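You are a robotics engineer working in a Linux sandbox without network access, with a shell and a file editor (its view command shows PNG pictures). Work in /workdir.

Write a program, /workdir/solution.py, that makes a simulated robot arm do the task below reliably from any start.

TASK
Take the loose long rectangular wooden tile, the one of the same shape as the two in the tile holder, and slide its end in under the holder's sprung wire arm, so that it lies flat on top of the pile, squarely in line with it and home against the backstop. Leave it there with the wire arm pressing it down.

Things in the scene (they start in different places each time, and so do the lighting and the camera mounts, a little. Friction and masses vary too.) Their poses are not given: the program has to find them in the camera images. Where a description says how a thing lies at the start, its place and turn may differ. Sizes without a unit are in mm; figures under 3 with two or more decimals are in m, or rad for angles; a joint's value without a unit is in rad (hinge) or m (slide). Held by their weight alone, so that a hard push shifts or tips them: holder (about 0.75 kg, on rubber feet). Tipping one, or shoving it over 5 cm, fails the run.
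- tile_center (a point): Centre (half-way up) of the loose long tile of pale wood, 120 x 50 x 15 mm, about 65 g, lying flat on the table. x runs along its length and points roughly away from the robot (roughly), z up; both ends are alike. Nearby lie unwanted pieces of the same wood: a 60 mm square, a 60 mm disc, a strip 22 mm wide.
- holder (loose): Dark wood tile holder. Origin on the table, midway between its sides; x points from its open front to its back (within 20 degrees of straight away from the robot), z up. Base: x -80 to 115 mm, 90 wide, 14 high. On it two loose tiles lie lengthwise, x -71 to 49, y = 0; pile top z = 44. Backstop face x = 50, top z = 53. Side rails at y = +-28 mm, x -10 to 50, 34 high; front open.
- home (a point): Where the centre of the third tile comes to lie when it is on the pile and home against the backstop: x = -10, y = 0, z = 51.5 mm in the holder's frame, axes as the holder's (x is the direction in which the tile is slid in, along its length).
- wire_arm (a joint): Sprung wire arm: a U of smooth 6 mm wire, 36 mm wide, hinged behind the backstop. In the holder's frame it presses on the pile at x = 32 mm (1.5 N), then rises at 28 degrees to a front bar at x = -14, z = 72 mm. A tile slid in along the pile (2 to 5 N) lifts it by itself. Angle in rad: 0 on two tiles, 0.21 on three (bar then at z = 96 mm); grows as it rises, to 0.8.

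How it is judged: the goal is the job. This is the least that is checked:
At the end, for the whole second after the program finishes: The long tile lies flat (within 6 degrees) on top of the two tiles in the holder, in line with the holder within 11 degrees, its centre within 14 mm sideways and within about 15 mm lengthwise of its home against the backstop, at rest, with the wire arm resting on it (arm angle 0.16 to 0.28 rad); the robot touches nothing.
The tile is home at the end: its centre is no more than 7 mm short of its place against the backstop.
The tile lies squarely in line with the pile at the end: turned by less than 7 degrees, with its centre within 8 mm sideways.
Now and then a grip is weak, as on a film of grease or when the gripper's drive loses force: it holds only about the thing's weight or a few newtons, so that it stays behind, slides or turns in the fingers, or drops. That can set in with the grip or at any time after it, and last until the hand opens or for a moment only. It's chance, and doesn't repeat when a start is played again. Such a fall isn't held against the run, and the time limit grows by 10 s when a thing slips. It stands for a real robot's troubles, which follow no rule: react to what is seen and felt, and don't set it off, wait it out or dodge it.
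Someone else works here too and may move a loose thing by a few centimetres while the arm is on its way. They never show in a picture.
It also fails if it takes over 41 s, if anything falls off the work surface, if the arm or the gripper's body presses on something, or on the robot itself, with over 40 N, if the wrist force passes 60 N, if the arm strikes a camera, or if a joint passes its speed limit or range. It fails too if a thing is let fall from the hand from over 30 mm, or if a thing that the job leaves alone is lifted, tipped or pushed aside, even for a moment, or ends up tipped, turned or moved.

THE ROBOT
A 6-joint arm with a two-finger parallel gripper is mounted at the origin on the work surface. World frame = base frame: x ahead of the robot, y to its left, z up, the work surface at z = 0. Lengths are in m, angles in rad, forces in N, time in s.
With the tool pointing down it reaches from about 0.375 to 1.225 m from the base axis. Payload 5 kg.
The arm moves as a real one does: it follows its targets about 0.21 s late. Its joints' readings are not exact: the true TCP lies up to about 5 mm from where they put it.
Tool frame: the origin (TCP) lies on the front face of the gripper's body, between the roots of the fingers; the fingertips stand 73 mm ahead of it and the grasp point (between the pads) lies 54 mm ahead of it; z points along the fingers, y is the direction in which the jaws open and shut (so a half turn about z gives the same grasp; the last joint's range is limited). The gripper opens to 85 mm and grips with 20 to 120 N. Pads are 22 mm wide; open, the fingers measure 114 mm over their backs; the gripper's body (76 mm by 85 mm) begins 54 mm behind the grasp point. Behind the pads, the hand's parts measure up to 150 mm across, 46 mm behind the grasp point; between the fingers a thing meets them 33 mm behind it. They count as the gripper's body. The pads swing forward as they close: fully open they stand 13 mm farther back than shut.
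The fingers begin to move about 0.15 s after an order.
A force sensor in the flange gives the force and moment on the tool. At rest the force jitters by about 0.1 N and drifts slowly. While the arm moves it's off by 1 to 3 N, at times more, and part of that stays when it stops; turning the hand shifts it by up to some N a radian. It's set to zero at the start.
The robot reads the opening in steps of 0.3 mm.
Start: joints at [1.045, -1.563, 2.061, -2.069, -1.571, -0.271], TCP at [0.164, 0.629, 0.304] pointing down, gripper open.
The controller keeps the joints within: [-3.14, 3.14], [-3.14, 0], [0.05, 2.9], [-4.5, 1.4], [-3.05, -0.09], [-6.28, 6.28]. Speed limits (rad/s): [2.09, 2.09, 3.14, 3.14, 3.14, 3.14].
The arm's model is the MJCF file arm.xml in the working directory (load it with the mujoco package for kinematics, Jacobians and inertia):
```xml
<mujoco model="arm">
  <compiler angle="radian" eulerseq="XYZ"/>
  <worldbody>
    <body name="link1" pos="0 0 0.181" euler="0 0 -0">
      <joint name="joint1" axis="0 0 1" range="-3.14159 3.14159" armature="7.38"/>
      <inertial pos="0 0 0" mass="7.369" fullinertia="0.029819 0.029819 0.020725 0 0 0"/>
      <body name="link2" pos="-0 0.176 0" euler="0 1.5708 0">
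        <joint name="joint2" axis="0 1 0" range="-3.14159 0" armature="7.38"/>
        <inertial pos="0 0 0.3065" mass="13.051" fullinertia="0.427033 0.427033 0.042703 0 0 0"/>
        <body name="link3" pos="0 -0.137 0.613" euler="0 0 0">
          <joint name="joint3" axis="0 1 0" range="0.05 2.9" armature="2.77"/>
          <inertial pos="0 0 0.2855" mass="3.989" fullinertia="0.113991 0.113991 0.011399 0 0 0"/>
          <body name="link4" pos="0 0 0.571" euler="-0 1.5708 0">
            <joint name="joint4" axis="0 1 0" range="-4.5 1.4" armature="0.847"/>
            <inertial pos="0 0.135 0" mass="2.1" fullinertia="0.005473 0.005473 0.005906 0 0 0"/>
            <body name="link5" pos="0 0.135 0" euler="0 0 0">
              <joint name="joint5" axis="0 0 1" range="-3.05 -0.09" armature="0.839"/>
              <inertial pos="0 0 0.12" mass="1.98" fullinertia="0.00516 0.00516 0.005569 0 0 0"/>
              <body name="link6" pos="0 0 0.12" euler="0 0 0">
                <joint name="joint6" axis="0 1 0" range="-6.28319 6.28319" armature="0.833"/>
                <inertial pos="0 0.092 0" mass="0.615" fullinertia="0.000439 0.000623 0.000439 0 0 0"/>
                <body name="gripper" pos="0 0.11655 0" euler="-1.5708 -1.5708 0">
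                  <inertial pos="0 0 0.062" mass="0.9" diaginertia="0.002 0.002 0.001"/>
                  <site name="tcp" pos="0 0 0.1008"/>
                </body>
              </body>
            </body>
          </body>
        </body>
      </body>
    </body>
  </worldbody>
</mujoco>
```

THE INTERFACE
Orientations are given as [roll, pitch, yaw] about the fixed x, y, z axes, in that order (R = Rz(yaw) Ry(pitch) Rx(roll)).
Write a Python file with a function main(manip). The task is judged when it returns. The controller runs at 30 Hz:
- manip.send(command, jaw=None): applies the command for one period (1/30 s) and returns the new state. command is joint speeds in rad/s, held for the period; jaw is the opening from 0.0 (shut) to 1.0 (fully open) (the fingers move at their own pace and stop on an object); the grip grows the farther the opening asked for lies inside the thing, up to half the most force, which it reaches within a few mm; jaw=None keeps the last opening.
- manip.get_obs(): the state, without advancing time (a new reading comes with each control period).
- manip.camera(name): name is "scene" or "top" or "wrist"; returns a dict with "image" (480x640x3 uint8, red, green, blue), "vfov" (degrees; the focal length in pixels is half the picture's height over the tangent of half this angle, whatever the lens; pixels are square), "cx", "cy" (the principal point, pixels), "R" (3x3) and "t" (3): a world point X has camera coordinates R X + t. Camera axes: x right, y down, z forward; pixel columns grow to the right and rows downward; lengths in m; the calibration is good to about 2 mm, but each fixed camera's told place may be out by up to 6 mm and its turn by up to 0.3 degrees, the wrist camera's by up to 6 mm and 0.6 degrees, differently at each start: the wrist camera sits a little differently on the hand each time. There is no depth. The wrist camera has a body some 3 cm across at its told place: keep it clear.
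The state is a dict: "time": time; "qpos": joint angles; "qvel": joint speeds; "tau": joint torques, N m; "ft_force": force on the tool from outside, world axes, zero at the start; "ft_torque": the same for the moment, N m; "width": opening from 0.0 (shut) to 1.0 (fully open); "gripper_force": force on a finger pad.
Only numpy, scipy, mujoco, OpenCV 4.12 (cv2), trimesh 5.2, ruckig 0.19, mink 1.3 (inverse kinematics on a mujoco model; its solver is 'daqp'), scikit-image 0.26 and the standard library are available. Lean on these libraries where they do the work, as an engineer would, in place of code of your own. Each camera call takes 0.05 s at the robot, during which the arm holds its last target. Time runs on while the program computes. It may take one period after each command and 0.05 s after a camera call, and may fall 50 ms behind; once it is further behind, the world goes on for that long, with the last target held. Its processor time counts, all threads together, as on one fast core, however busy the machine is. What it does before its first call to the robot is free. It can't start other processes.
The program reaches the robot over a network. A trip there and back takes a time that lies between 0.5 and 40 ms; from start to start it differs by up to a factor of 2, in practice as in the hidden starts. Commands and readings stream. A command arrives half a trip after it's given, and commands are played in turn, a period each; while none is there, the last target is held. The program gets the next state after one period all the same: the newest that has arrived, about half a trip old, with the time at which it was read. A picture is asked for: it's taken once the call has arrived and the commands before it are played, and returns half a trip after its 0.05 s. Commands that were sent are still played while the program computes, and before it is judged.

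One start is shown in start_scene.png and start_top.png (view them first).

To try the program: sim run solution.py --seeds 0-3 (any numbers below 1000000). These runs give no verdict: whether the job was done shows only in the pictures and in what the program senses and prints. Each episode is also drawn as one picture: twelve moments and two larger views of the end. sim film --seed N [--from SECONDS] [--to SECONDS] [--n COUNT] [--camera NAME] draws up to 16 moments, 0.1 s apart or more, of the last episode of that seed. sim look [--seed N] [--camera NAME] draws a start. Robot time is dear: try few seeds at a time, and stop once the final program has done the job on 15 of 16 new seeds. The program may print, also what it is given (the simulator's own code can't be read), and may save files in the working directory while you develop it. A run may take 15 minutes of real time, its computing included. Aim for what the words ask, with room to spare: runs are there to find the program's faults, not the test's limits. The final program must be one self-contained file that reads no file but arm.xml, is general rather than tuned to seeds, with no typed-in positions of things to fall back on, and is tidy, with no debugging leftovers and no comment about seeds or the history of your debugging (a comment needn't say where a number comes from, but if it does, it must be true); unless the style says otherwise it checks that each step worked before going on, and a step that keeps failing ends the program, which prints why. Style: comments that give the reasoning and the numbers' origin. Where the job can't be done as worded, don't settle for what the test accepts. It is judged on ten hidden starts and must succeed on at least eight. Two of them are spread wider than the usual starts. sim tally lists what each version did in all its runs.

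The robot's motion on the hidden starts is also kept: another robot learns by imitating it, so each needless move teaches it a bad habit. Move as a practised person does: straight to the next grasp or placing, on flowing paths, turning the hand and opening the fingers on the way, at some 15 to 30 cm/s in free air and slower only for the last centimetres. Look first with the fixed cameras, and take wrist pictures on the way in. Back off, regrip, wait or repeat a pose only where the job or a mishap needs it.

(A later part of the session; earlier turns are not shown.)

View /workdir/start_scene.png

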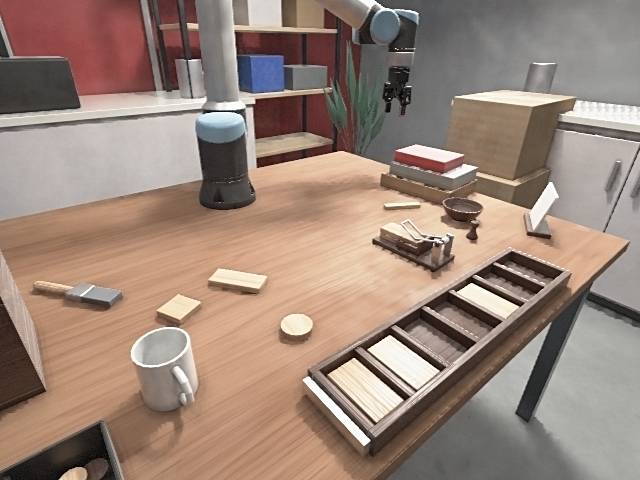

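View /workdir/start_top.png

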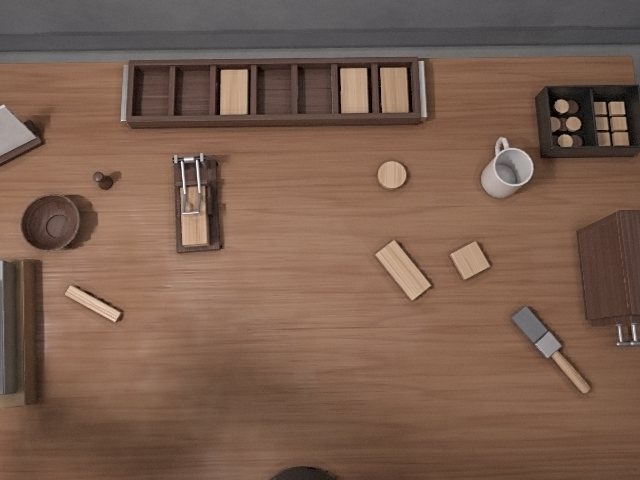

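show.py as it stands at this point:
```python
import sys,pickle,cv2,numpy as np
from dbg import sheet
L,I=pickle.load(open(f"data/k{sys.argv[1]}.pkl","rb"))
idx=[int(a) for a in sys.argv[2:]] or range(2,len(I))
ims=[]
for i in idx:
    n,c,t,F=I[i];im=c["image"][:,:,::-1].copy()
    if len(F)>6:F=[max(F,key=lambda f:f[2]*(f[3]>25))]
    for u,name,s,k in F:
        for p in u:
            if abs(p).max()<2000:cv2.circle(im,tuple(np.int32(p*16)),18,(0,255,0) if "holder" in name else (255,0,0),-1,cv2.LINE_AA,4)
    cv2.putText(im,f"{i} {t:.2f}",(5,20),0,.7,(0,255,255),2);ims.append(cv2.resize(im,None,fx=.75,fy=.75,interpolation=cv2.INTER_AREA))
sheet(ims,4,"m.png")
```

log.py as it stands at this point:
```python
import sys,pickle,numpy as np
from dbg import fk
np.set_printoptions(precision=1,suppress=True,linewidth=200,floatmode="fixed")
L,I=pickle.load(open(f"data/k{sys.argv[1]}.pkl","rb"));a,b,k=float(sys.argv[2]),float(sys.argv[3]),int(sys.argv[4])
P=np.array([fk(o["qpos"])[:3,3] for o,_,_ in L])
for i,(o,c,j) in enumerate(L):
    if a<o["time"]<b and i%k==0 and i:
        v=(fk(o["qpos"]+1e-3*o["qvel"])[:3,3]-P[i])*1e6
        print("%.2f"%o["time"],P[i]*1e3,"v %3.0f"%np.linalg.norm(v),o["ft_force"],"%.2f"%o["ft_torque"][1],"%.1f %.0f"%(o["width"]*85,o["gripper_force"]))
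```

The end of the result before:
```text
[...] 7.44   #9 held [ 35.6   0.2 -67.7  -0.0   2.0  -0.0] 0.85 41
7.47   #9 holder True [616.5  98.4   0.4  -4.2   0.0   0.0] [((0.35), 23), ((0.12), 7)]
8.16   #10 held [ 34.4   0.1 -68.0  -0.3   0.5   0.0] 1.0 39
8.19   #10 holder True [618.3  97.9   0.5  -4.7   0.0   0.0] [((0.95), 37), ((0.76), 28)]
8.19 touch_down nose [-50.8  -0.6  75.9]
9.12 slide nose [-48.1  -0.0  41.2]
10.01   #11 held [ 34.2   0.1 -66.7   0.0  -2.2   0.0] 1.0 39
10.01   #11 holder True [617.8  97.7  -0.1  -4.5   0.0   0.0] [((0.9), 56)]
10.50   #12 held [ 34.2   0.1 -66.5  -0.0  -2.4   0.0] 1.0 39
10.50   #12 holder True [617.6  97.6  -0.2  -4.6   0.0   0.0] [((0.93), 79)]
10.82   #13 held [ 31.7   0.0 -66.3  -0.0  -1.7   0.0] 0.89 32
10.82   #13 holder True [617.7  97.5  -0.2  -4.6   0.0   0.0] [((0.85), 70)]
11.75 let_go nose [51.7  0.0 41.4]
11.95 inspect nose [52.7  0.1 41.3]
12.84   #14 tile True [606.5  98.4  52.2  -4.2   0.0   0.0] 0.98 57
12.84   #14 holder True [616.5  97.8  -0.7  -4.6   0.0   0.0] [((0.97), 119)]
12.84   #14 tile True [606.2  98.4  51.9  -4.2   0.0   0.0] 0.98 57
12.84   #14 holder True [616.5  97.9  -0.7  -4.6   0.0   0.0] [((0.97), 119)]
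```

```bash
cd /workdir; python show.py 73048 6 7 18 19 20 21 22 25 26 27 28 29 30 31 35 38; cp m.png m2.png; python show.py 79732 7 8 9 12;  python log.py 73048 6.3 7.3 1;  python log.py 73048 15.2 18.6 3; python log.py 79732 6.5 10 4;python log.py 34894 6.5 12 5
```

View /workdir/m2.png

View /workdir/m.png

```text
6.31 [ 523.1 -368.6   75.9] v   1 [-1.3 -0.7  0.1] -0.01 56.8 0
6.34 [ 523.1 -368.7   75.9] v   0 [-1.1 -1.0  0.3] -0.00 54.1 0
6.38 [ 523.1 -368.6   75.9] v   3 [-1.0 -0.8  0.3] -0.00 51.4 0
6.41 [ 523.1 -368.7   75.9] v  21 [-8.4  5.3 26.8] 1.92 49.0 30
6.44 [ 523.3 -368.9   76.3] v   1 [-2.6  1.5 10.6] 0.34 48.0 62
6.47 [ 523.3 -368.9   76.3] v   1 [-2.6  0.4  9.3] 0.36 48.0 61
6.57 [ 523.3 -368.9   76.3] v   3 [-2.8  0.7  9.5] 0.38 48.0 61
6.60 [ 523.3 -368.9   76.2] v   4 [-0.9 -1.3  2.8] -0.27 48.0 62
6.63 [ 523.3 -368.9   76.2] v   1 [-0.5 -1.2  3.4] -0.32 48.0 63
6.67 [ 523.2 -368.8   76.2] v   6 [-1.7 -1.1 -0.7] -0.00 49.0 23
6.70 [ 523.2 -368.7   76.2] v   4 [-1.1 -1.0 -0.8] -0.01 49.7 8
6.73 [ 523.1 -368.6   76.3] v   9 [-1.1 -1.0 -0.7] 0.00 49.7 4
6.77 [ 523.0 -368.6   76.7] v  15 [-0.6 -0.9 -1.0] -0.01 49.7 4
6.80 [ 523.0 -368.6   77.4] v  26 [-0.6 -1.0 -1.1] -0.00 49.7 4
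6.83 [ 523.0 -368.6   78.4] v  36 [-1.0 -1.1 -0.6] -0.01 49.7 3
6.87 [ 522.9 -368.6   79.9] v  50 [-1.0 -0.9 -0.6] -0.01 49.7 3
6.90 [ 523.0 -368.6   81.8] v  64 [-1.5 -1.1 -1.2] -0.00 49.7 3
6.93 [ 523.0 -368.5   84.1] v  80 [-1.2 -1.0 -0.8] -0.01 49.7 2
6.97 [ 523.0 -368.6   87.1] v  96 [-1.2 -1.1 -0.9] -0.00 49.0 0
7.00 [ 523.0 -368.6   90.5] v 113 [-0.9 -1.2 -1.0] -0.00 43.9 0
7.03 [ 523.0 -368.6   94.4] v 126 [-1.6 -0.5 -1.2] -0.00 39.1 0
7.13 [ 523.1 -368.8  109.8] v 170 [-0.3 -0.8  0.5] -0.00 38.1 0
7.17 [ 523.3 -368.9  115.1] v 148 [-0.9 -1.1  1.0] -0.01 38.1 0
7.20 [ 523.4 -369.0  119.6] v 120 [-1.5 -1.2  0.8] -0.02 38.1 0
7.23 [ 523.4 -369.0  123.1] v  93 [-1.6 -1.4  0.9] -0.01 38.1 0
7.27 [ 523.4 -369.0  125.8] v  70 [-1.5 -1.3  1.1] -0.01 38.5 0
15.22 [405.8  48.6 128.9] v  26 [-2.0 -0.6 -0.6] -0.12 48.0 62
15.32 [406.4  48.4 126.8] v  21 [-2.1 -0.5  0.1] -0.11 48.0 62
15.42 [406.7  48.2 125.0] v  15 [-2.3 -0.5  3.1] -0.11 48.0 62
15.52 [406.9  48.1 124.3] v   3 [-3.2 -0.4  4.9] -0.11 48.0 62
15.62 [407.2  48.0 124.4] v   4 [-3.2 -0.1  4.5] -0.10 48.0 62
15.72 [408.1  47.8 124.6] v  15 [-3.1 -0.5  3.8] -0.08 48.0 62
15.82 [410.4  47.1 124.6] v  32 [-3.7  0.3  3.3] -0.08 48.0 62
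15.92 [414.3  46.0 124.7] v  46 [-2.8  0.3  0.1] -0.09 49.7 1
16.02 [419.5  44.4 124.6] v  62 [-2.3 -1.4  0.7] -0.12 50.0 0
16.12 [425.6  42.7 124.6] v  66 [-2.7 -0.6  0.0] -0.12 50.0 0
16.22 [432.1  40.8 124.7] v  69 [-2.2 -1.3  0.2] -0.13 50.0 0
16.38 [443.0  37.6 124.7] v  64 [-2.7 -1.0  0.2] -0.11 50.0 0
16.48 [449.4  35.7 124.7] v  68 [-2.2 -1.2  0.3] -0.12 50.0 0
16.58 [455.9  33.9 124.6] v  67 [-2.5 -0.6  0.0] -0.13 50.0 0
16.68 [462.3  32.1 124.6] v  67 [-2.8 -0.9 -0.6] -0.13 50.0 0
16.84 [472.6  29.2 124.7] v  60 [-2.4 -1.0  0.0] -0.15 50.0 0
16.94 [478.2  27.5 124.6] v  57 [-2.2 -0.9  0.4] -0.15 50.0 0
17.04 [483.1  26.1 124.7] v  45 [-2.1 -0.9 -0.2] -0.17 50.0 0
17.21 [488.4  24.6 124.6] v  21 [-2.6 -0.4 -0.4] -0.15 50.0 0
17.31 [490.3  24.1 124.6] v  19 [-2.4 -0.6 -0.1] -0.10 50.0 0
17.41 [491.9  23.6 124.6] v  16 [-2.7 -0.3 -0.3] -0.10 50.0 0
17.51 [493.5  23.2 124.6] v  16 [-2.2 -0.9 -0.5] -0.09 50.0 0
17.61 [495.0  22.8 124.6] v  16 [-2.2 -0.9  0.2] -0.09 50.0 0
17.71 [496.5  22.4 124.6] v  15 [-2.0 -1.3 -0.2] -0.11 50.0 0
17.81 [498.0  22.0 124.6] v  16 [-2.5 -0.5  0.1] -0.13 50.0 0
17.91 [499.4  21.6 124.6] v  16 [-2.6 -0.8  0.3] -0.13 50.0 0
18.01 [500.9  21.1 124.6] v  14 [-2.4 -0.8  0.1] -0.13 50.0 0
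18.11 [502.4  20.7 124.6] v  14 [-2.3 -0.4  0.2] -0.13 50.0 0
18.21 [503.7  20.3 124.6] v  11 [-2.1 -0.7  0.4] -0.12 50.0 0
18.31 [504.6  20.0 124.6] v   6 [-2.0 -0.2  0.6] -0.14 50.0 0
18.41 [505.1  19.9 124.6] v   3 [-2.0 -0.1  0.6] -0.13 50.0 0
18.51 [505.2  19.9 124.6] v   1 [-2.3 -0.2 -0.1] -0.14 50.0 0
6.54 [ 372.5 -218.3  182.3] v 204 [-5.1 -0.3 -0.4] 0.09 48.0 62
6.72 [ 388.4 -175.8  186.1] v 275 [-4.8 -2.2  0.0] 0.06 48.0 62
6.86 [ 400.4 -139.3  186.7] v 293 [-3.8  0.7 -0.8] 0.00 48.0 62
6.99 [ 410.7 -101.9  186.9] v 289 [-4.1 -0.5 -0.2] -0.03 53.1 0
7.18 [422.4 -47.4 187.0] v 281 [-4.7  1.6 -0.8] -0.08 53.1 0
7.32 [426.1 -21.8 187.4] v 116 [-4.4  0.2  0.1] -0.04 53.1 0
7.45 [429.2 -11.1 190.3] v  85 [-4.9 -0.3  0.1] 0.09 53.1 0
7.58 [440.1   0.2 194.0] v 165 [-5.6 -1.0  0.1] 0.12 53.1 0
7.72 [460.8  17.6 196.0] v 231 [-4.5 -0.6  0.9] 0.02 53.1 0
7.85 [483.3  36.7 195.8] v 194 [-4.5  1.0  0.5] -0.10 53.1 0
7.98 [497.8  49.3 190.5] v 113 [-3.7  0.3  1.5] -0.10 53.1 0
8.12 [503.4  54.6 180.3] v  85 [-4.2  0.3  0.6] -0.03 53.1 0
8.25 [504.7  56.2 171.6] v  46 [-4.7  0.3 -0.2] -0.02 53.1 0
8.38 [502.7  56.3 167.9] v  34 [-3.8  0.0  0.6] -0.05 53.1 0
8.52 [495.9  55.6 166.4] v  70 [-3.9  0.3  0.4] -0.06 53.1 0
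8.65 [483.8  54.0 163.9] v 114 [-3.7  0.1  0.3] -0.03 53.1 0
8.78 [467.7  52.0 157.2] v 147 [-3.4  0.3  0.3] 0.00 53.1 0
8.92 [450.5  49.8 145.3] v 166 [-5.2  0.4  0.1] 0.05 53.1 0
9.05 [435.3  47.9 129.6] v 160 [-3.6  0.0  0.3] 0.07 53.1 0
9.18 [424.7  46.7 112.7] v 137 [-4.2  0.3  0.4] 0.10 53.1 0
9.32 [419.1  46.1  97.9] v 100 [-4.5  0.3 -0.1] 0.06 53.1 0
9.45 [417.1  45.9  87.6] v  60 [-4.3 -0.0  0.1] 0.03 53.1 0
9.58 [416.3  45.9  82.2] v  24 [-4.5  0.5  0.5] 0.02 53.1 0
9.72 [416.2  45.9  80.3] v  10 [-3.9  0.1  0.6] 0.01 53.1 0
9.85 [416.1  45.9  79.7] v   3 [-4.6  0.1  0.8] 0.01 53.1 0
9.98 [416.2  45.9  79.6] v   2 [-4.5  0.3  0.7] 0.02 63.7 0
6.63 [ 519.7 -163.1  183.4] v 203 [ 1.3 -5.6 -0.8] -0.05 48.0 62
6.80 [ 513.1 -124.3  186.3] v 259 [ 2.4 -4.0  0.2] -0.07 48.0 62
7.02 [503.3 -65.7 186.9] v 268 [ 1.3 -4.4 -0.2] -0.05 49.7 3
7.18 [495.3 -19.0 187.0] v 287 [ 2.7 -4.2 -0.8] -0.08 49.7 3
7.35 [488.4  27.9 186.9] v 277 [ 1.2 -3.9  0.1] -0.09 49.7 3
7.58 [481.5  80.5 186.9] v 175 [ 1.4 -4.3 -0.8] -0.12 49.7 3
7.74 [478.1 100.8 186.2] v  73 [ 2.1 -3.4 -0.4] -0.13 49.7 3
7.91 [477.2 107.0 180.8] v  58 [ 1.6 -4.2  0.3] -0.11 49.7 3
8.07 [477.1 108.2 167.9] v  97 [ 1.5 -4.4  0.0] -0.11 49.7 3
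8.29 [477.0 108.4 146.3] v  90 [ 1.3 -3.9 -0.9] -0.13 49.7 3
8.46 [477.1 108.5 134.6] v  51 [ 1.1 -3.9 -0.3] -0.11 49.7 3
8.62 [478.4 108.7 128.5] v  29 [ 1.5 -3.8 -0.2] -0.12 49.7 3
8.79 [479.5 108.9 124.7] v  19 [ 1.6 -3.6 -0.1] -0.11 49.7 3
8.96 [479.8 108.9 122.1] v  10 [ 1.5 -3.9  0.2] -0.12 49.7 2
9.12 [479.9 108.9 121.2] v   3 [ 1.8 -3.9  0.2] -0.13 49.7 2
9.29 [479.9 109.0 121.0] v   3 [ 1.6 -4.2  0.1] -0.12 49.7 2
9.46 [481.2 108.9 120.9] v  16 [ 1.1 -4.3 -0.1] -0.10 49.7 2
9.62 [486.3 108.5 120.9] v  46 [ 0.9 -4.0  0.0] -0.08 49.7 2
9.79 [495.6 107.7 120.9] v  63 [ 1.1 -4.1  0.0] -0.11 49.7 2
9.96 [506.7 106.7 121.0] v  68 [ 0.5 -3.6 -0.6] -0.12 49.7 2
10.18 [521.9 105.5 120.9] v  72 [ 1.5 -4.0 -0.2] -0.11 49.7 2
10.34 [533.5 104.5 120.9] v  68 [-1.3 -3.7 -0.3] 0.47 49.7 2
10.57 [548.8 103.1 120.8] v  60 [-2.2 -3.9 -0.0] 0.89 49.7 2
10.73 [558.0 102.3 120.7] v  49 [-3.0 -3.6 -0.8] 1.04 49.7 2
10.95 [565.7 101.5 120.8] v  22 [-0.8 -3.9 -0.9] 0.27 49.7 2
11.12 [568.9 101.3 120.8] v  16 [-0.1 -3.8 -0.5] 0.28 49.7 2
11.28 [571.6 101.0 120.8] v  18 [-0.3 -3.8 -0.5] 0.26 49.7 2
11.45 [574.2 100.8 120.8] v  17 [-0.2 -3.9 -0.8] 0.27 49.7 2
11.62 [576.8 100.5 120.8] v  15 [ 0.0 -3.8 -1.0] 0.24 49.7 2
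11.78 [579.2 100.4 120.7] v  12 [-3.0 -2.2 -0.2] 1.14 49.7 2
11.95 [579.8 100.3 120.6] v   2 [ 1.7 -4.1 -0.1] -0.15 55.5 0
```

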